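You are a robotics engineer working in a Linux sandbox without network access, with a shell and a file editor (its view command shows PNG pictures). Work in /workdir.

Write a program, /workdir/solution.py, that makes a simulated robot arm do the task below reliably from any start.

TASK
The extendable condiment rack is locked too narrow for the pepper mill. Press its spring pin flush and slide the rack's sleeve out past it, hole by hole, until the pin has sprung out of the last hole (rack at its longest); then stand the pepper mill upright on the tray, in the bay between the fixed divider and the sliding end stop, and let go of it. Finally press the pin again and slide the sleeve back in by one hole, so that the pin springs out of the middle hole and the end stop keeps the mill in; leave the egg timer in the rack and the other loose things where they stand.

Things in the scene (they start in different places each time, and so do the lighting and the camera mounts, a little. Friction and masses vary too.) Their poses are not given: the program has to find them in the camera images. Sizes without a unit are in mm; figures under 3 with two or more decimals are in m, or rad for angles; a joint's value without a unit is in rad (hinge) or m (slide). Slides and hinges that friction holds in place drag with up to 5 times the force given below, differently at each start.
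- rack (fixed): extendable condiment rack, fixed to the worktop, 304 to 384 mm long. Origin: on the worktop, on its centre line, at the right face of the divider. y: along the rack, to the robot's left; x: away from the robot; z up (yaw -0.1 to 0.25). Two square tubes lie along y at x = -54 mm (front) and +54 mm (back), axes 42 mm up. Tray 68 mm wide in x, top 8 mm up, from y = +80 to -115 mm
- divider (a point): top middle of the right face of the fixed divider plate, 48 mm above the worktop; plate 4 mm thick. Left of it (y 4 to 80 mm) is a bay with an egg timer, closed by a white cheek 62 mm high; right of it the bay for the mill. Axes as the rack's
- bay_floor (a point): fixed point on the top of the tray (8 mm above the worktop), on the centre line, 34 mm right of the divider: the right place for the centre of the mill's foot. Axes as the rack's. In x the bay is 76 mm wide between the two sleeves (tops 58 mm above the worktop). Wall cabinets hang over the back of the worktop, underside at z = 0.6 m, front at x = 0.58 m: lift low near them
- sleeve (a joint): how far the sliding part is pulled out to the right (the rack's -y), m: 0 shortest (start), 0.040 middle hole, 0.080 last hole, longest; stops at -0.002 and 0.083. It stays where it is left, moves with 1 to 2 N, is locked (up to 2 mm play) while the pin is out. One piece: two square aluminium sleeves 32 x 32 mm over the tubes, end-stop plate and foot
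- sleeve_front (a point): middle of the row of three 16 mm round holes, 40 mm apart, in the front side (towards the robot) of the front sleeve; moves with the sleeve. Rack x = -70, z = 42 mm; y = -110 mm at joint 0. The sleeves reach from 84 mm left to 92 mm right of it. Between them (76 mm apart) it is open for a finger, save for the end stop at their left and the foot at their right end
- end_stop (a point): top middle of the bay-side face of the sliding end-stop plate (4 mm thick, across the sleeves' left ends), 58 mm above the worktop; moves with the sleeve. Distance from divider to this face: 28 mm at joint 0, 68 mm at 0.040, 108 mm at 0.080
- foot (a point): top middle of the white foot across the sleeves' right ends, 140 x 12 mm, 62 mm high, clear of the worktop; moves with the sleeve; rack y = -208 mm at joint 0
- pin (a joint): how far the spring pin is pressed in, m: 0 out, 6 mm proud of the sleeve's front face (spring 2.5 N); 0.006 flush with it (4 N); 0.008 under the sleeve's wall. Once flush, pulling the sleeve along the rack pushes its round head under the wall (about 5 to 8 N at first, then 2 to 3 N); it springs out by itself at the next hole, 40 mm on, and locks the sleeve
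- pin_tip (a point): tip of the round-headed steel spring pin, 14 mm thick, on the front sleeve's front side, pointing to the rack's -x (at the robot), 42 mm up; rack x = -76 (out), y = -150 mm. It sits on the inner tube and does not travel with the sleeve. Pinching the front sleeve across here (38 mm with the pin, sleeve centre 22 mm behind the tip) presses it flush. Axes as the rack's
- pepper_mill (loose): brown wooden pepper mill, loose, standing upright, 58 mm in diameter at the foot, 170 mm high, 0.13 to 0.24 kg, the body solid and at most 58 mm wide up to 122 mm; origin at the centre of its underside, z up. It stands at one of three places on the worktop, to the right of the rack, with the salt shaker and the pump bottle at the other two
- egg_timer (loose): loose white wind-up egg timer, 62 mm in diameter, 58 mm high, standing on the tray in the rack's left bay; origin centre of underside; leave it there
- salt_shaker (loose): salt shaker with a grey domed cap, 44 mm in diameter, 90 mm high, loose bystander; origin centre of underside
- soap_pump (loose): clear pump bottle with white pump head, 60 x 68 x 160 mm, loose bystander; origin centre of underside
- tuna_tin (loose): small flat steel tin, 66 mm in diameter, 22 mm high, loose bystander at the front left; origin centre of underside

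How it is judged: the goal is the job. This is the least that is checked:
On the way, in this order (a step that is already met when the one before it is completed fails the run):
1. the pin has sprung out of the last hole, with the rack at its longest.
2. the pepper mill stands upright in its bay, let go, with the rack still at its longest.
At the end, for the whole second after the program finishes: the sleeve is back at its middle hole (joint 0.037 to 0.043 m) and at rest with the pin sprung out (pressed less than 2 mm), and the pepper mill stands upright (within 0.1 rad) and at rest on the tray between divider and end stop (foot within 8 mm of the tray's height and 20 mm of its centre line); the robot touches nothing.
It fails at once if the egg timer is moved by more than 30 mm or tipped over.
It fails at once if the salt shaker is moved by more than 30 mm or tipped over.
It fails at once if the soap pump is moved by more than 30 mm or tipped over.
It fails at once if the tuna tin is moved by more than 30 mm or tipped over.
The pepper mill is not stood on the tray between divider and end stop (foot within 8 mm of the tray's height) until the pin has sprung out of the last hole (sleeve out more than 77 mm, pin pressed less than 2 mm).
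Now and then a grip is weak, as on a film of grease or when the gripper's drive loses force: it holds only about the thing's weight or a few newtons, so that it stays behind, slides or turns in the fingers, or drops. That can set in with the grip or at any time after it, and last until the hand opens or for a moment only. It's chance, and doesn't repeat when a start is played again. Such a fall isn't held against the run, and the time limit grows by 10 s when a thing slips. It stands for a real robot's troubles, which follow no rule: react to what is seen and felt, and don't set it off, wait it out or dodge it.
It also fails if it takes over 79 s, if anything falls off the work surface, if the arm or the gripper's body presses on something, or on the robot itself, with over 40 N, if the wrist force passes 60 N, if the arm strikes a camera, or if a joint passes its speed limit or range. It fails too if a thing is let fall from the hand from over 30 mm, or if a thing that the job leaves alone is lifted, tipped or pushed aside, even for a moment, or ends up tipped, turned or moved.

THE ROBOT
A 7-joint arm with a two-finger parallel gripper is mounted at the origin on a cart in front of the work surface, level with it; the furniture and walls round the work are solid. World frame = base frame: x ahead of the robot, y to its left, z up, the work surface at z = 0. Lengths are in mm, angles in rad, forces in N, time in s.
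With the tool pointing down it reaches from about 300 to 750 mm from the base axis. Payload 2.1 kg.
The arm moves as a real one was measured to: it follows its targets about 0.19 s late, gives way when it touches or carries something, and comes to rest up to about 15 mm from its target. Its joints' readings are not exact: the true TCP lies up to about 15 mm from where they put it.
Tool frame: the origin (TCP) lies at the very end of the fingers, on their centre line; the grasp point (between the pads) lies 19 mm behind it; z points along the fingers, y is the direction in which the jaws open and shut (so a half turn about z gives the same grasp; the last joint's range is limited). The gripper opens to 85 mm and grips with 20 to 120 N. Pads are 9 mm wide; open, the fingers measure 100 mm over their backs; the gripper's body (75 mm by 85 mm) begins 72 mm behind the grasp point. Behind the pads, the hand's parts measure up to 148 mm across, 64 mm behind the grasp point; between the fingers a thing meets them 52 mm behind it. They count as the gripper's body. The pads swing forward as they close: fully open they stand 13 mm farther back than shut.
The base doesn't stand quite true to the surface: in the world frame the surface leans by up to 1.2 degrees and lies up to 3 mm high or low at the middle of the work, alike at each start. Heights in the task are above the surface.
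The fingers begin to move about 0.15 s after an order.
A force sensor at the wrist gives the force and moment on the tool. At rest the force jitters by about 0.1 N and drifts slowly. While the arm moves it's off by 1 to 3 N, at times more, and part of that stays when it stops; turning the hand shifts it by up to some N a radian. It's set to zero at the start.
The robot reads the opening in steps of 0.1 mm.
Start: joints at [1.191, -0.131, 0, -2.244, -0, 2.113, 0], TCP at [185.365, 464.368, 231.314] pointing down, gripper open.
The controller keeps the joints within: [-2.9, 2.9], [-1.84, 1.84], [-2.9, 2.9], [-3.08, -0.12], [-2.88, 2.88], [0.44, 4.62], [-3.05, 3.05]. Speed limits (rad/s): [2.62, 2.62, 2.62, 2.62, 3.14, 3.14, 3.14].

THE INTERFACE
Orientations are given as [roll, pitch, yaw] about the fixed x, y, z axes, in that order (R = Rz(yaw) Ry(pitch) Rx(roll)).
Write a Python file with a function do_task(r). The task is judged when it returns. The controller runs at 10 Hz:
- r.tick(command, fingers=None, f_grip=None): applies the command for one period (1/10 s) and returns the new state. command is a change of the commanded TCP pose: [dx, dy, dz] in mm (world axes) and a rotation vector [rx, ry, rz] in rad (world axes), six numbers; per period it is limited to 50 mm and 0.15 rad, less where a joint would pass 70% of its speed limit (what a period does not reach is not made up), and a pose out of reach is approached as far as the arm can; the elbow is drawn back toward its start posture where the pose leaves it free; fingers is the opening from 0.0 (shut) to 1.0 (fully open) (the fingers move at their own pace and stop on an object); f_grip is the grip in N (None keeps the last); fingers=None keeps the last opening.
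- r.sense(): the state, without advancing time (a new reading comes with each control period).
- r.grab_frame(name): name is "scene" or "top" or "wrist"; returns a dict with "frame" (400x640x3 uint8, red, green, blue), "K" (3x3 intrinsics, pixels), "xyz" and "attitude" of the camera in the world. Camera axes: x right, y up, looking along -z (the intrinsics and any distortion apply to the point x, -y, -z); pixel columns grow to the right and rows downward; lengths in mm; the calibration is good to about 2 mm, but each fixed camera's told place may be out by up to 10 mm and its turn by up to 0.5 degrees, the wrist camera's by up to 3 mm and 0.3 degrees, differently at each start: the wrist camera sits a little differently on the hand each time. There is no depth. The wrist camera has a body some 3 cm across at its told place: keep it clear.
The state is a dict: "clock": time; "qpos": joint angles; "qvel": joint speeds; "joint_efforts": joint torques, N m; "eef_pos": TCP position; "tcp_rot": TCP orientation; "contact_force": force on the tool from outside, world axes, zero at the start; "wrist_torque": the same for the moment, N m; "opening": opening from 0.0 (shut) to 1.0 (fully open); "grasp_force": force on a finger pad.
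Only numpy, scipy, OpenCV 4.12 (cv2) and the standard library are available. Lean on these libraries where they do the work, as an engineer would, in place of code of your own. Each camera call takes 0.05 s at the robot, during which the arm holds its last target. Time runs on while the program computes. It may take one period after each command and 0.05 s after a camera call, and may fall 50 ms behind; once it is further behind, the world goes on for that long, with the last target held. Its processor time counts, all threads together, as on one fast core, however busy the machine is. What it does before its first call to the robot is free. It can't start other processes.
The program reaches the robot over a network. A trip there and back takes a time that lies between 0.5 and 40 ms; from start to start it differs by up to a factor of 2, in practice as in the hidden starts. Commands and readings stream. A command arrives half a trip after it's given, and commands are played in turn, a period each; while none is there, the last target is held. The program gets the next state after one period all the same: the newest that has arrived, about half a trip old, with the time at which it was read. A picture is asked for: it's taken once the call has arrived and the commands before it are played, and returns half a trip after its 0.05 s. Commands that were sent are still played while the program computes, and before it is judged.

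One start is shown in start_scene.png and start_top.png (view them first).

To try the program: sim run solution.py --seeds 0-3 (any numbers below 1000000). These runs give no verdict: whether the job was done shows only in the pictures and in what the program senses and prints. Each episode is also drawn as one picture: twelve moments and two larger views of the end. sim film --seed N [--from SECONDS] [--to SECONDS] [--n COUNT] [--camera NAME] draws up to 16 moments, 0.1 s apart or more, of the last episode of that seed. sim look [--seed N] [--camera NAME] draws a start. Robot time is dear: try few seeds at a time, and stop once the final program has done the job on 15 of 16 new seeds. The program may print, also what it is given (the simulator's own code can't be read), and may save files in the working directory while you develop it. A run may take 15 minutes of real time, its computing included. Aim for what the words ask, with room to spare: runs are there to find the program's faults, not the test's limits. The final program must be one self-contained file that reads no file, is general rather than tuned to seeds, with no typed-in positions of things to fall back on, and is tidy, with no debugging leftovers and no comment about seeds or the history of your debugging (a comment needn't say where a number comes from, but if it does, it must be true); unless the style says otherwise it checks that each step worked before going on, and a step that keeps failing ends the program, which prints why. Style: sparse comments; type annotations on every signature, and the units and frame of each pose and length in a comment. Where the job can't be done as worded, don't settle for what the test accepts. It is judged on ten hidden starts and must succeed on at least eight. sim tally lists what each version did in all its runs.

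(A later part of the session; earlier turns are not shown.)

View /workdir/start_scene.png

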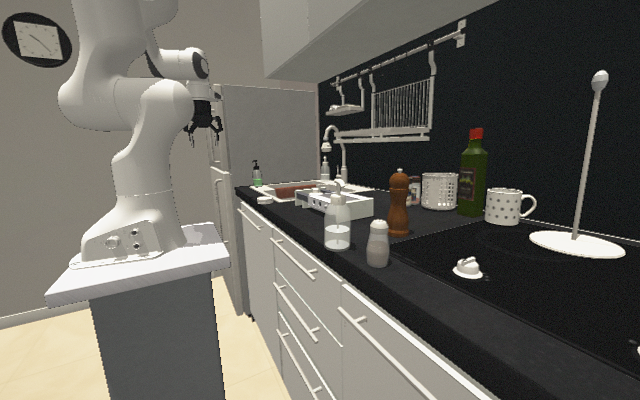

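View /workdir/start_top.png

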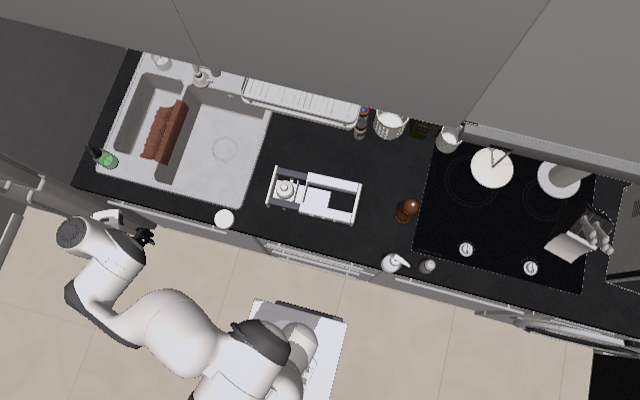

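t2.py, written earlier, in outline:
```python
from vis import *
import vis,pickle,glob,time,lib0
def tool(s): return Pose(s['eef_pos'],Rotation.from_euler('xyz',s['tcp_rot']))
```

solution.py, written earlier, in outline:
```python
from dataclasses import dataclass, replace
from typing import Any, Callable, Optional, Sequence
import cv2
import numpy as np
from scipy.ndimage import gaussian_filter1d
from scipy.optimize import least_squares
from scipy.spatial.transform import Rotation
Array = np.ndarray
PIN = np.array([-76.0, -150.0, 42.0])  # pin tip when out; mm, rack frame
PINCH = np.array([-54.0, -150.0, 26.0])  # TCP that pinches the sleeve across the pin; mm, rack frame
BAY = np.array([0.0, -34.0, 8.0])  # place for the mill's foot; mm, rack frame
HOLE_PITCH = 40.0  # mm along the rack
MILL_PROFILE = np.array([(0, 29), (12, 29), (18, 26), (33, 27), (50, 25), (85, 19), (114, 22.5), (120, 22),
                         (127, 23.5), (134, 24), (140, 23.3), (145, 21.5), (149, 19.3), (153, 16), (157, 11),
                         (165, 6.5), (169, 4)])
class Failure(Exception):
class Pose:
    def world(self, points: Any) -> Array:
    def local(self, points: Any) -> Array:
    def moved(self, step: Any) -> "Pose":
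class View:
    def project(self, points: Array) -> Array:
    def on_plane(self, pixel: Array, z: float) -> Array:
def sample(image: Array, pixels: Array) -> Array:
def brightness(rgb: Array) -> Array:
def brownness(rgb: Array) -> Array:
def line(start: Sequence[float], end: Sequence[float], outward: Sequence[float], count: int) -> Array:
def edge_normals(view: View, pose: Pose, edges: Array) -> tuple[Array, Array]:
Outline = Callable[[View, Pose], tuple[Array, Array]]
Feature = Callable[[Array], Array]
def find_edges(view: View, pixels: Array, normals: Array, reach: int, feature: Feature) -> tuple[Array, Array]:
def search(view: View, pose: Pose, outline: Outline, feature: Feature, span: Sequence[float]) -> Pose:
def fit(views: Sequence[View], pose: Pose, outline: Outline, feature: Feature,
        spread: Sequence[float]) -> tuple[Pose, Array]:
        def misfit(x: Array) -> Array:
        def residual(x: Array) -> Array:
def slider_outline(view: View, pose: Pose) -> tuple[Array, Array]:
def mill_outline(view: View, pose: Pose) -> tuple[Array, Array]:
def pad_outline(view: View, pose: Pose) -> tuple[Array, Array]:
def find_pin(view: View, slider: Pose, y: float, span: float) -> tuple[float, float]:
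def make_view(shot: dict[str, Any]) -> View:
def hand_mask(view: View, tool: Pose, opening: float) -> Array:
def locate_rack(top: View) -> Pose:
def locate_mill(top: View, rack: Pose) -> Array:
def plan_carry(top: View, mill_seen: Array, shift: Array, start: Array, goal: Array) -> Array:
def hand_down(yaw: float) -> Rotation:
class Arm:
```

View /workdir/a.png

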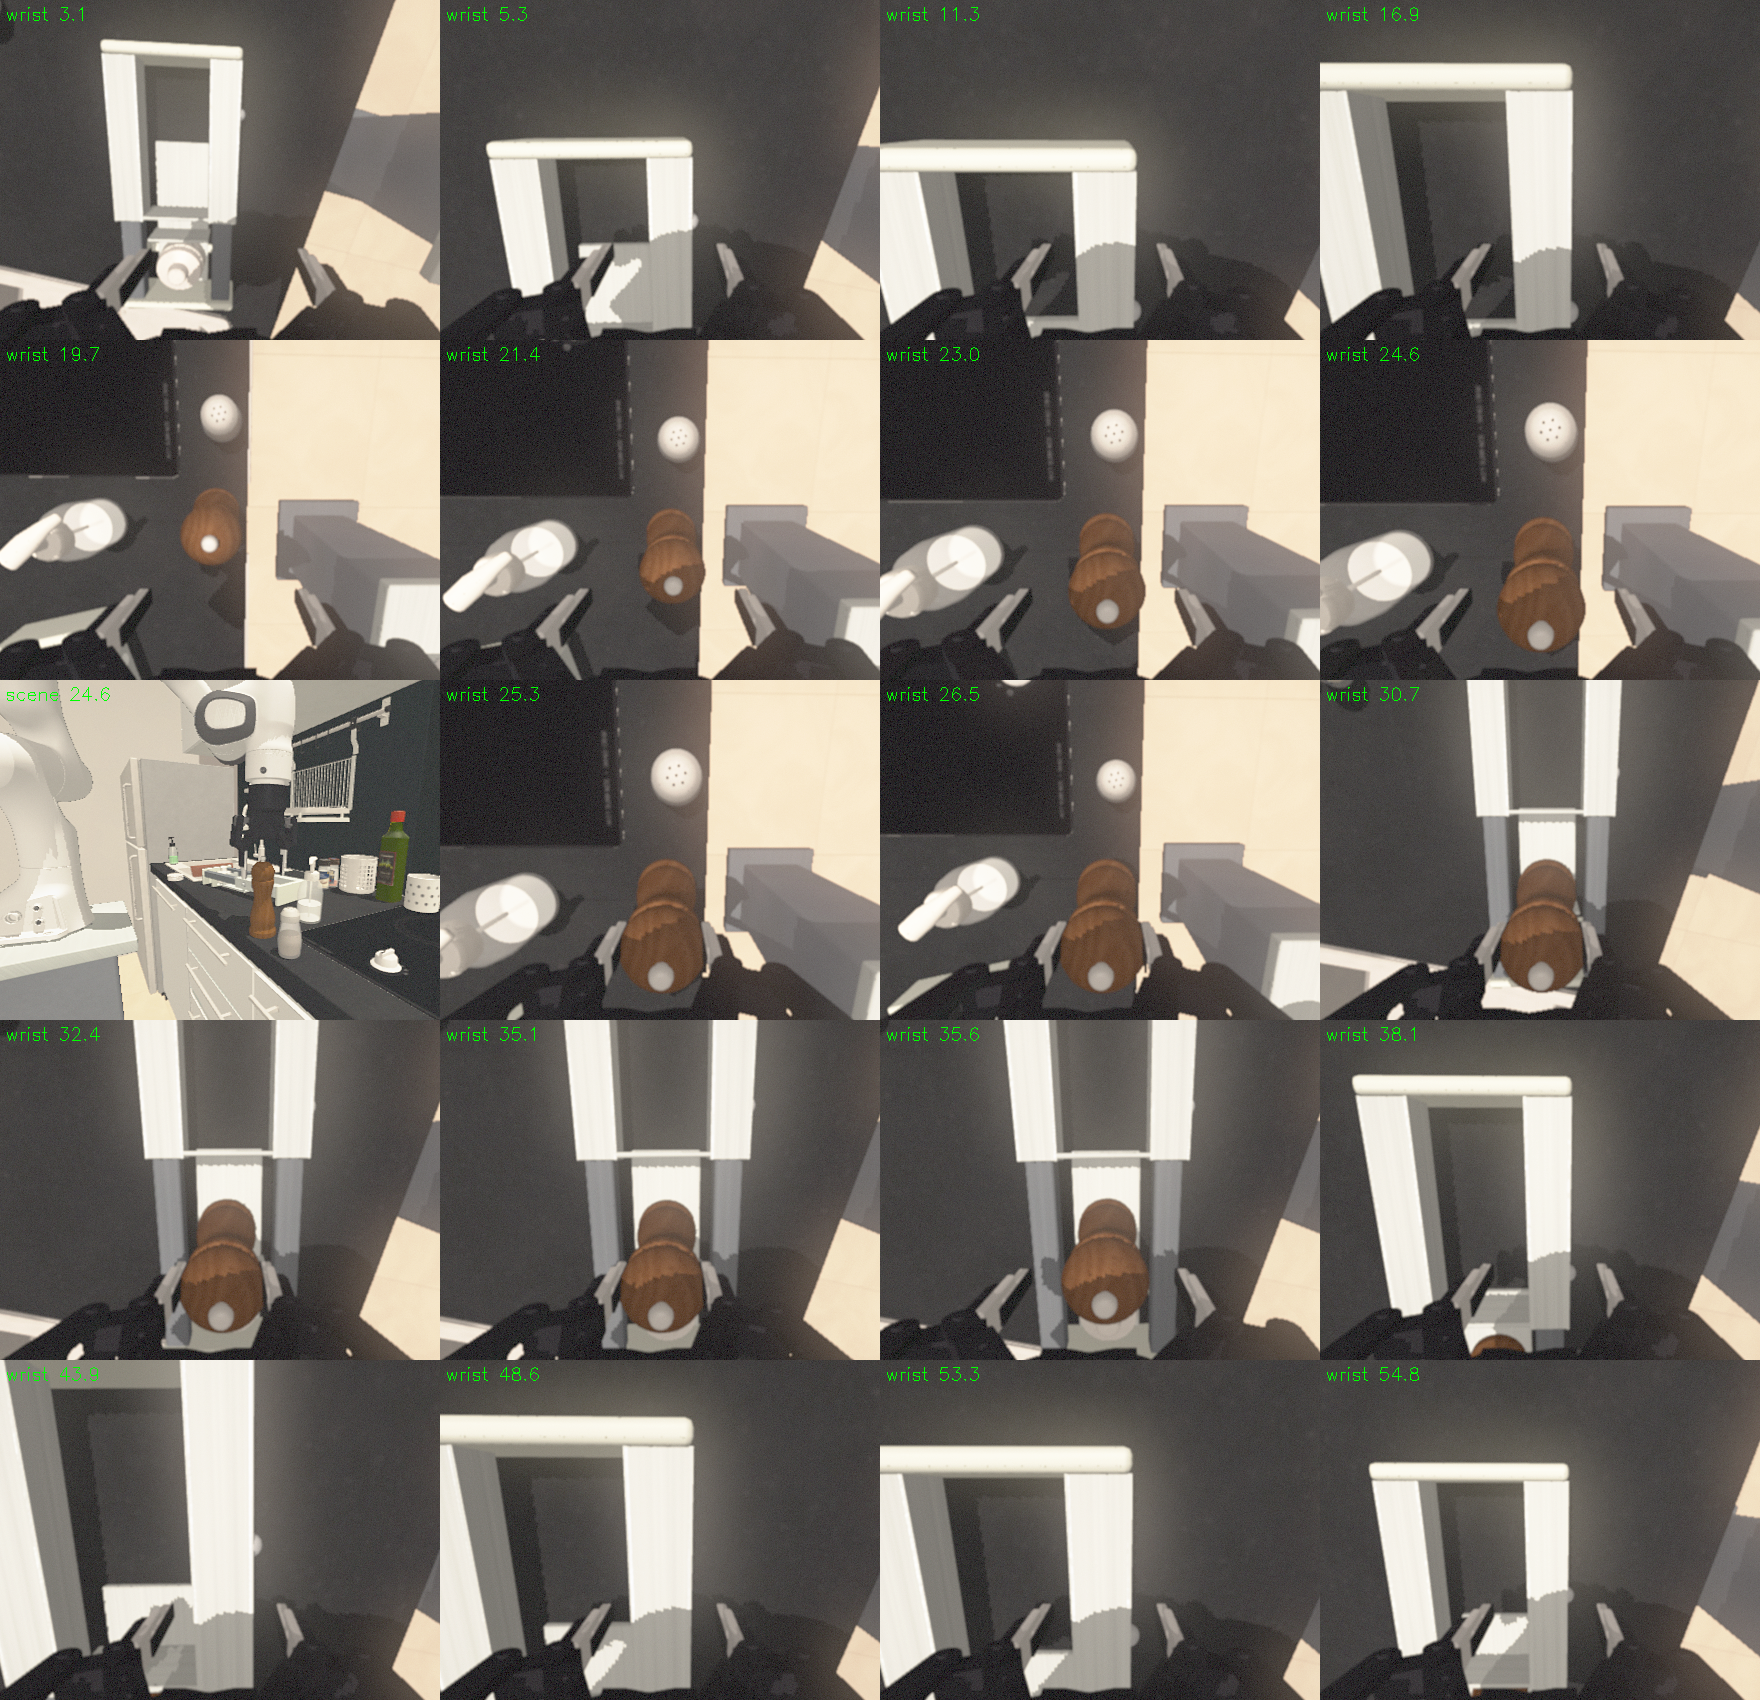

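```bash
cd /workdir; cat > t4.py <<'E'
from solution import *
import solution as S,pickle
from t2 import tool,draw
np.set_printoptions(precision=3,suppress=True)
def load(fn):
    log,fr=pickle.load(open(fn,'rb'))
    T=tool(fr[1][2]);p,_=fit([make_view(fr[1][1])],T,pad_outline,brightness,[4,4,4,1e-4,1e-4,1e-4]);m=-T.local(p.pos)
    V={}
    for n,f,s in fr:
        if n=='wrist':
            v=make_view(f);v.eye.pos+=tool(s).rot.apply(m);v.clear=hand_mask(v,tool(s),s['opening']*85);v.tool=tool(s);V[round(s['clock'],1)]=v
    return V
def with_tray(s):
  def o(v,p):
    a,b=slider_outline(v,p)
    e=[line((34,-45+s,8),(34,-110+s,8),(1,0,0),12),line((-28,-115+s,8),(28,-115+s,8),(0,-1,0),10),line((38,-125,26),(38,-190,26),(-1,0,0),12)]
    c,d=edge_normals(v,p,np.vstack(e));return np.vstack([a,c]),np.vstack([b,d])
  return o
if __name__=='__main__':
 for fn,R0,M0 in [('d/r_15004_6475.pkl',(533.8,165.2,9.3,.225),(396,-271)),('d/r_15417_7409.pkl',(512.7,122,9.7,.095),(404,-271))]:
    V=load(fn);ks=sorted(V);print(ks)
    R=Pose(np.array(R0[:3]),Rotation.from_euler('xyz',[-.018,0,R0[3]]))
    for k,s in [(ks[1],0),(ks[2],0),(ks[3],40),(ks[4],80),(ks[15],80),(ks[-1],40)]:
        for ol in [slider_outline]+([with_tray(0)] if s==0 else []):
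            Q,inl=fit([V[k]],R.moved([0,-s,0,0,0,0]),ol,brightness,[10,10,10,.1,.1,.1]);Q2=Q.moved([0,s,0,0,0,0])
            y,pr=find_pin(V[k],Q,-150+s,7)
            print(k,Q2.world(PIN),Q2.world(BAY),Q.rot.as_euler('xyz'),len(inl),round(y+150,1),pr)
    ims=[]
    for k in ks[5:9]:
        Q,inl=fit([V[k]],Pose(np.array([*M0,14.]),Rotation.identity()),mill_outline,brownness,[20,20,50,.2,.2,.001]);print(k,Q.pos,Q.rot.as_euler('xyz'),len(inl))
    Q,inl=fit([V[k] for k in ks[5:9]],Q,mill_outline,brownness,[20,20,50,.2,.2,.001]);print(Q.pos,Q.rot.as_euler('xyz'),len(inl))
    for k in ks[5:9]: ims.append(draw(V[k],Q,mill_outline,(140,330,245,360),4))
    cv2.imwrite('a.png',np.hstack(ims)[...,::-1])
E
python3 t4.py
```

View /workdir/a.png

```text
[0.0, 3.1, 5.3, 11.3, 16.9, 19.7, 21.4, 23.0, 24.6, 25.3, 26.5, 30.7, 32.4, 35.1, 35.6, 38.1, 43.9, 48.6, 53.3, 54.8]
3.1 [492.539   3.211  54.596] [541.529 131.962  17.03 ] [-0.028  0.004  0.22 ] 98 -1.3 5.25
3.1 [492.99    2.546  50.795] [542.552 131.668  15.31 ] [-0.029 -0.024  0.223] 133 -0.8 5.5
5.3 [491.834   1.762  52.232] [540.338 131.157  16.282] [-0.021 -0.007  0.226] 69 -1.3 5.25
5.3 [491.87    1.703  51.99 ] [540.381 131.098  16.052] [-0.022 -0.008  0.226] 81 -1.2 5.25
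11.3 [491.652  -0.434  50.036] [540.329 129.067  14.708] [-0.023 -0.017  0.227] 59 40.3 5.75
16.9 [491.718   0.352  49.6  ] [540.707 129.762  14.372] [-0.024 -0.02   0.226] 73 80.1 6.0
38.1 [492.626  -0.387  47.49 ] [541.892 129.375  13.984] [-0.022 -0.04   0.229] 91 81.7 6.0
54.8 [492.717  -0.365  48.128] [541.992 129.264  14.125] [-0.024 -0.037  0.228] 83 41.4 6.0
19.7 [ 396.732 -271.999   16.09 ] [ 0.002 -0.051 -0.   ] 48
21.4 [ 396.333 -271.964   16.544] [ 0.012 -0.048 -0.   ] 49
23.0 [ 396.182 -271.468   15.522] [ 0.016 -0.049 -0.   ] 52
24.6 [ 396.058 -271.085   15.081] [ 0.021 -0.05  -0.001] 50
[ 396.353 -271.279   13.066] [ 0.006 -0.049 -0.001] 187
[0.0, 3.2, 5.0, 10.8, 16.5, 19.2, 20.8, 22.4, 24.0, 24.7, 25.9, 29.9, 31.6, 34.1, 34.6, 36.9, 42.6, 46.3, 47.8]
3.2 [451.403 -34.469  48.003] [517.474  88.028  16.11 ] [-0.013 -0.047  0.097] 95 -0.8 2.0
3.2 [450.881 -34.034  50.68 ] [517.169  87.354  15.199] [-0.032 -0.028  0.091] 130 -0.8 6.0
5.0 [449.729 -34.222  51.528] [514.392  88.155  16.45 ] [-0.016 -0.01   0.098] 68 -2.0 5.75
5.0 [449.692 -34.189  51.799] [514.302  88.136  16.442] [-0.017 -0.008  0.098] 80 -2.1 5.75
10.8 [449.278 -37.097  49.575] [514.239  85.299  15.119] [-0.018 -0.021  0.099] 59 40.3 5.75
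16.5 [449.385 -36.158  49.512] [514.682  85.892  14.469] [-0.022 -0.02   0.096] 73 79.6 6.25
36.9 [450.278 -37.009  47.028] [515.953  85.471  14.266] [-0.018 -0.044  0.099] 87 81.6 6.25
47.8 [450.214 -34.321  47.241] [516.018  88.061  14.372] [-0.019 -0.044  0.099] 84 39.0 6.25
19.2 [ 404.008 -271.605   19.892] [ 0.007 -0.051 -0.   ] 54
20.8 [ 403.86  -271.418   20.429] [ 0.015 -0.05  -0.   ] 54
22.4 [ 403.479 -271.219   19.753] [ 0.019 -0.051 -0.   ] 55
24.0 [ 403.733 -270.507   15.134] [ 0.011 -0.051 -0.   ] 52
[ 403.974 -270.766   14.859] [-0.    -0.051 -0.   ] 188
```

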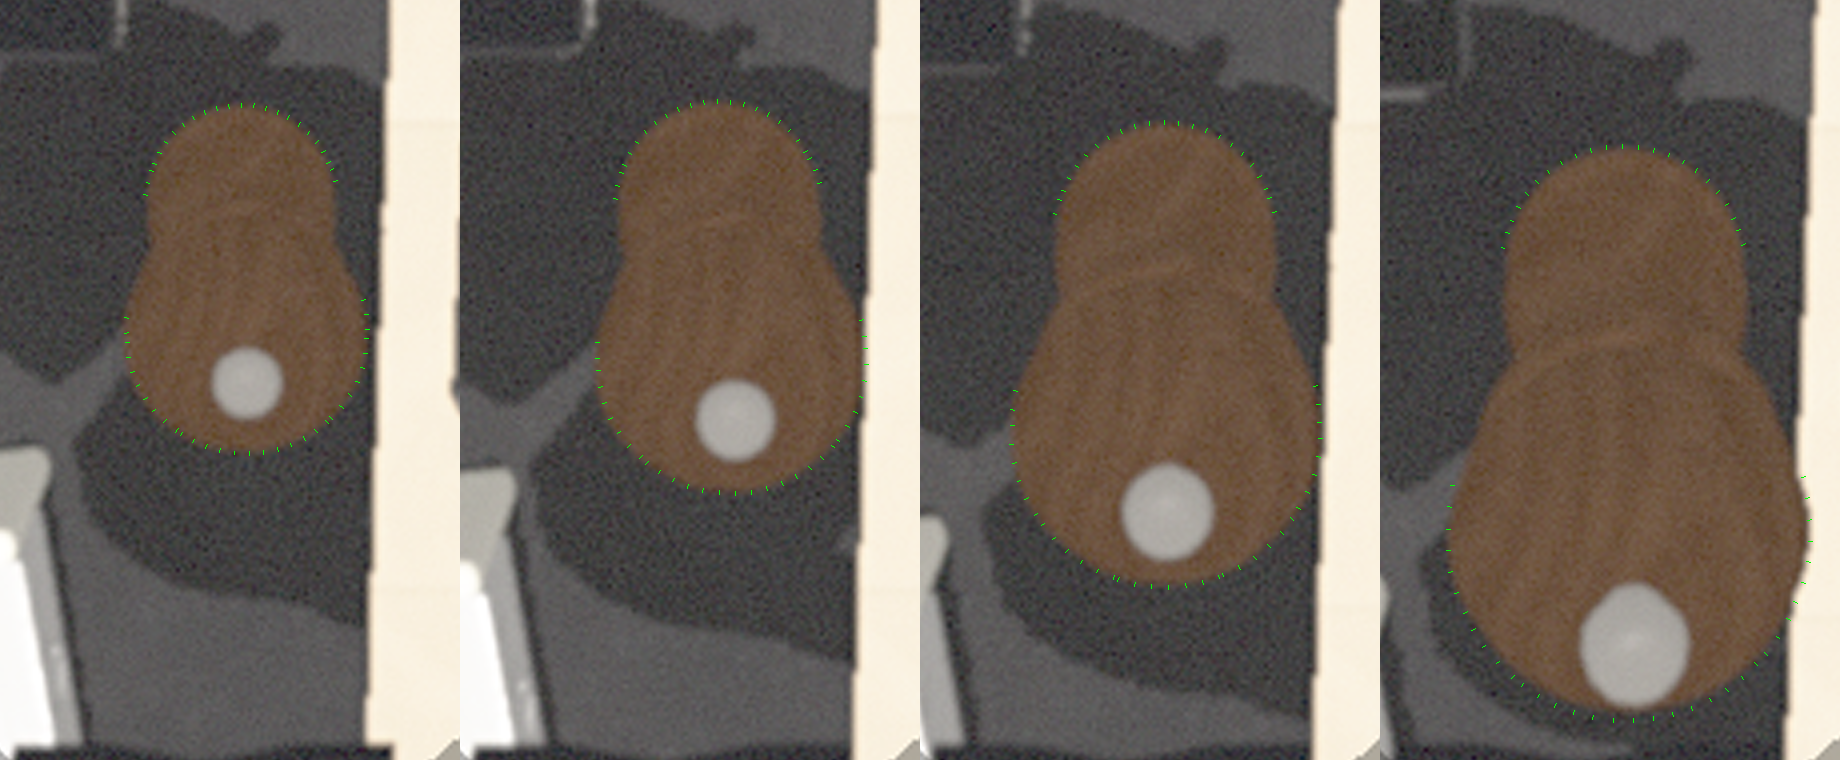

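```bash
cd /workdir; cat > t5.py <<'E'
from t4 import *
P0=S.MILL_PROFILE.copy()
data=[(load('d/r_15004_6475.pkl'),(541.9,129.3,14),(396,-271)),(load('d/r_15417_7409.pkl'),(516,85.5,14.3),(404,-271))]
for dz,kr,kf in [(0,1,1),(3,1,1),(5,1,1),(3,1.015,1),(3,1.015,1.015),(5,1.01,1.01),(7,1,1),(4,1.02,1.02),(6,1.02,1.02)]:
    P=P0.copy();h=P[:,0]>110;P[h&(P[:,0]<160),0]+=dz*np.interp(P[h&(P[:,0]<160),0],[110,134,145,157],[1,1,.8,.4]);P[h,1]*=kr;P[~h,1]*=kf;S.MILL_PROFILE=P;print(dz,kr,kf)
    for V,B,M0 in data:
        ks=sorted(V);o=[]
        for k in ks[5:10]:
            Q,inl=fit([V[k]],Pose(np.array([*M0,10.]),Rotation.from_euler('xyz',[-.01,-.05,0])),mill_outline,brownness,[20,20,50,.2,.2,.001]);o.append('%.1f %.1f/%.3f'%(Q.pos[1],Q.pos[2],Q.rot.as_euler('xyz')[0]))
        for k in ks[13:15]:
            Q,inl=fit([V[k]],Pose(np.array(B),Rotation.from_euler('xyz',[-.01,-.05,0])),mill_outline,brownness,[20,20,50,.2,.2,.001]);o.append('| %s %s'%((Q.pos-B).round(1),Q.rot.as_euler('xyz')[:2]))
        print('  ',*o)
E
python3 t5.py
```

```text
0 1 1
   -272.0 16.1/0.002 -272.0 16.9/0.013 -271.5 15.6/0.017 -271.1 15.0/0.021 -272.1 15.2/0.021 | [ 0.7 -0.9  5.9] [-0.    -0.046] | [ 0.7 -3.3  9.7] [ 0.042 -0.046]
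   -271.6 19.8/0.007 -271.4 20.4/0.014 -271.2 19.9/0.020 -270.5 15.3/0.011 -270.2 14.9/0.008 | [0.6 0.5 5. ] [-0.003 -0.066] | [ 0.1 -0.9  8.6] [ 0.026 -0.057]
3 1 1
   -271.9 13.5/0.003 -271.7 13.9/0.013 -271.1 12.8/0.017 -270.7 12.1/0.019 -271.6 12.2/0.019 | [ 0.7 -0.4  2.7] [-0.003 -0.046] | [ 0.8 -2.9  6.7] [ 0.041 -0.046]
   -271.3 17.3/0.009 -271.2 17.7/0.015 -270.9 17.2/0.020 -270.1 12.3/0.009 -269.8 12.1/0.006 | [0.9 0.9 1.4] [-0.008 -0.066] | [ 0.3 -0.5  5.5] [ 0.023 -0.057]
5 1 1
   -271.8 11.8/0.003 -271.5 12.2/0.014 -270.9 11.2/0.018 -270.4 10.1/0.019 -271.3 10.2/0.018 | [ 0.8 -0.2  0.7] [-0.004 -0.046] | [ 0.9 -2.7  4.8] [ 0.04  -0.046]
   -271.2 15.5/0.009 -271.0 16.1/0.016 -270.7 15.6/0.022 -269.9 10.5/0.009 -269.6 10.2/0.006 | [ 0.9  1.1 -0.4] [-0.008 -0.066] | [ 0.4 -0.3  3.7] [ 0.024 -0.057]
3 1.015 1
   -271.8 10.4/-0.002 -271.4 11.1/0.008 -270.8 10.3/0.011 -270.4 10.0/0.013 -271.4 10.6/0.015 | [ 0.8 -0.2  1. ] [-0.008 -0.046] | [ 0.9 -2.7  4.6] [ 0.035 -0.047]
   -271.1 14.3/0.003 -270.9 15.2/0.010 -270.7 15.1/0.015 -269.9 10.4/0.003 -269.6 10.7/0.003 | [0.9 1.1 0.2] [-0.011 -0.066] | [ 0.4 -0.2  3.4] [ 0.017 -0.058]
3 1.015 1.015
   -271.2 10.4/0.002 -270.8 11.2/0.012 -270.3 10.3/0.014 -269.8 9.9/0.016 -270.7 9.0/0.012 | [ 0.8  0.5 -0.4] [-0.01  -0.047] | [ 0.8 -2.1  4.6] [ 0.039 -0.046]
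   -270.5 14.0/0.007 -270.3 14.8/0.013 -269.8 12.6/0.010 -269.3 10.1/0.006 -268.9 9.2/0.000 | [ 1.   1.8 -1.5] [-0.014 -0.067] | [0.4 0.3 3.3] [ 0.021 -0.057]
5 1.01 1.01
   -271.4 9.6/0.003 -270.9 10.0/0.012 -270.3 9.5/0.017 -269.8 8.7/0.017 -270.8 8.5/0.016 | [ 0.8  0.4 -1.4] [-0.008 -0.046] | [ 0.8 -2.1  3.3] [ 0.039 -0.046]
   -270.6 13.3/0.008 -270.4 14.1/0.015 -270.1 13.1/0.017 -269.3 9.1/0.007 -269.0 8.3/0.002 | [ 1.1  1.8 -2.8] [-0.014 -0.067] | [0.4 0.3 2.4] [ 0.022 -0.057]
7 1 1
   -271.7 9.7/0.003 -271.2 9.9/0.014 -270.7 9.4/0.019 -270.2 8.5/0.020 -271.1 8.4/0.019 | [ 0.9  0.1 -1.3] [-0.004 -0.046] | [ 0.9 -2.4  3. ] [ 0.041 -0.046]
   -271.0 13.8/0.011 -270.8 14.4/0.017 -270.4 13.5/0.021 -269.7 8.9/0.011 -269.4 8.9/0.009 | [ 1.   1.3 -1.3] [-0.003 -0.066] | [ 0.5 -0.1  2.1] [ 0.025 -0.057]
4 1.02 1.02
   -271.0 8.2/0.002 -270.4 9.0/0.011 -269.9 8.7/0.015 -269.4 8.1/0.015 -270.3 7.4/0.011 | [ 0.8  0.9 -2.7] [-0.013 -0.047] | [ 0.8 -1.7  2.8] [ 0.038 -0.046]
   -270.1 12.0/0.006 -270.0 13.1/0.013 -269.5 11.1/0.010 -268.9 8.6/0.005 -268.5 7.1/-0.003 | [ 1.1  2.3 -3.8] [-0.018 -0.067] | [0.4 0.7 1.8] [ 0.02  -0.057]
6 1.02 1.02
   -270.9 6.3/0.002 -270.1 6.5/0.010 -269.6 6.9/0.015 -269.2 6.5/0.016 -270.1 6.5/0.016 | [ 0.9  1.2 -5. ] [-0.015 -0.048] | [ 0.9 -1.5  1. ] [ 0.038 -0.046]
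   -269.9 10.2/0.008 -269.8 11.4/0.014 -269.2 8.9/0.010 -268.6 6.8/0.005 -268.3 6.5/0.003 | [ 1.2  2.5 -5.4] [-0.017 -0.066] | [0.5 0.9 0.1] [ 0.021 -0.058]
```

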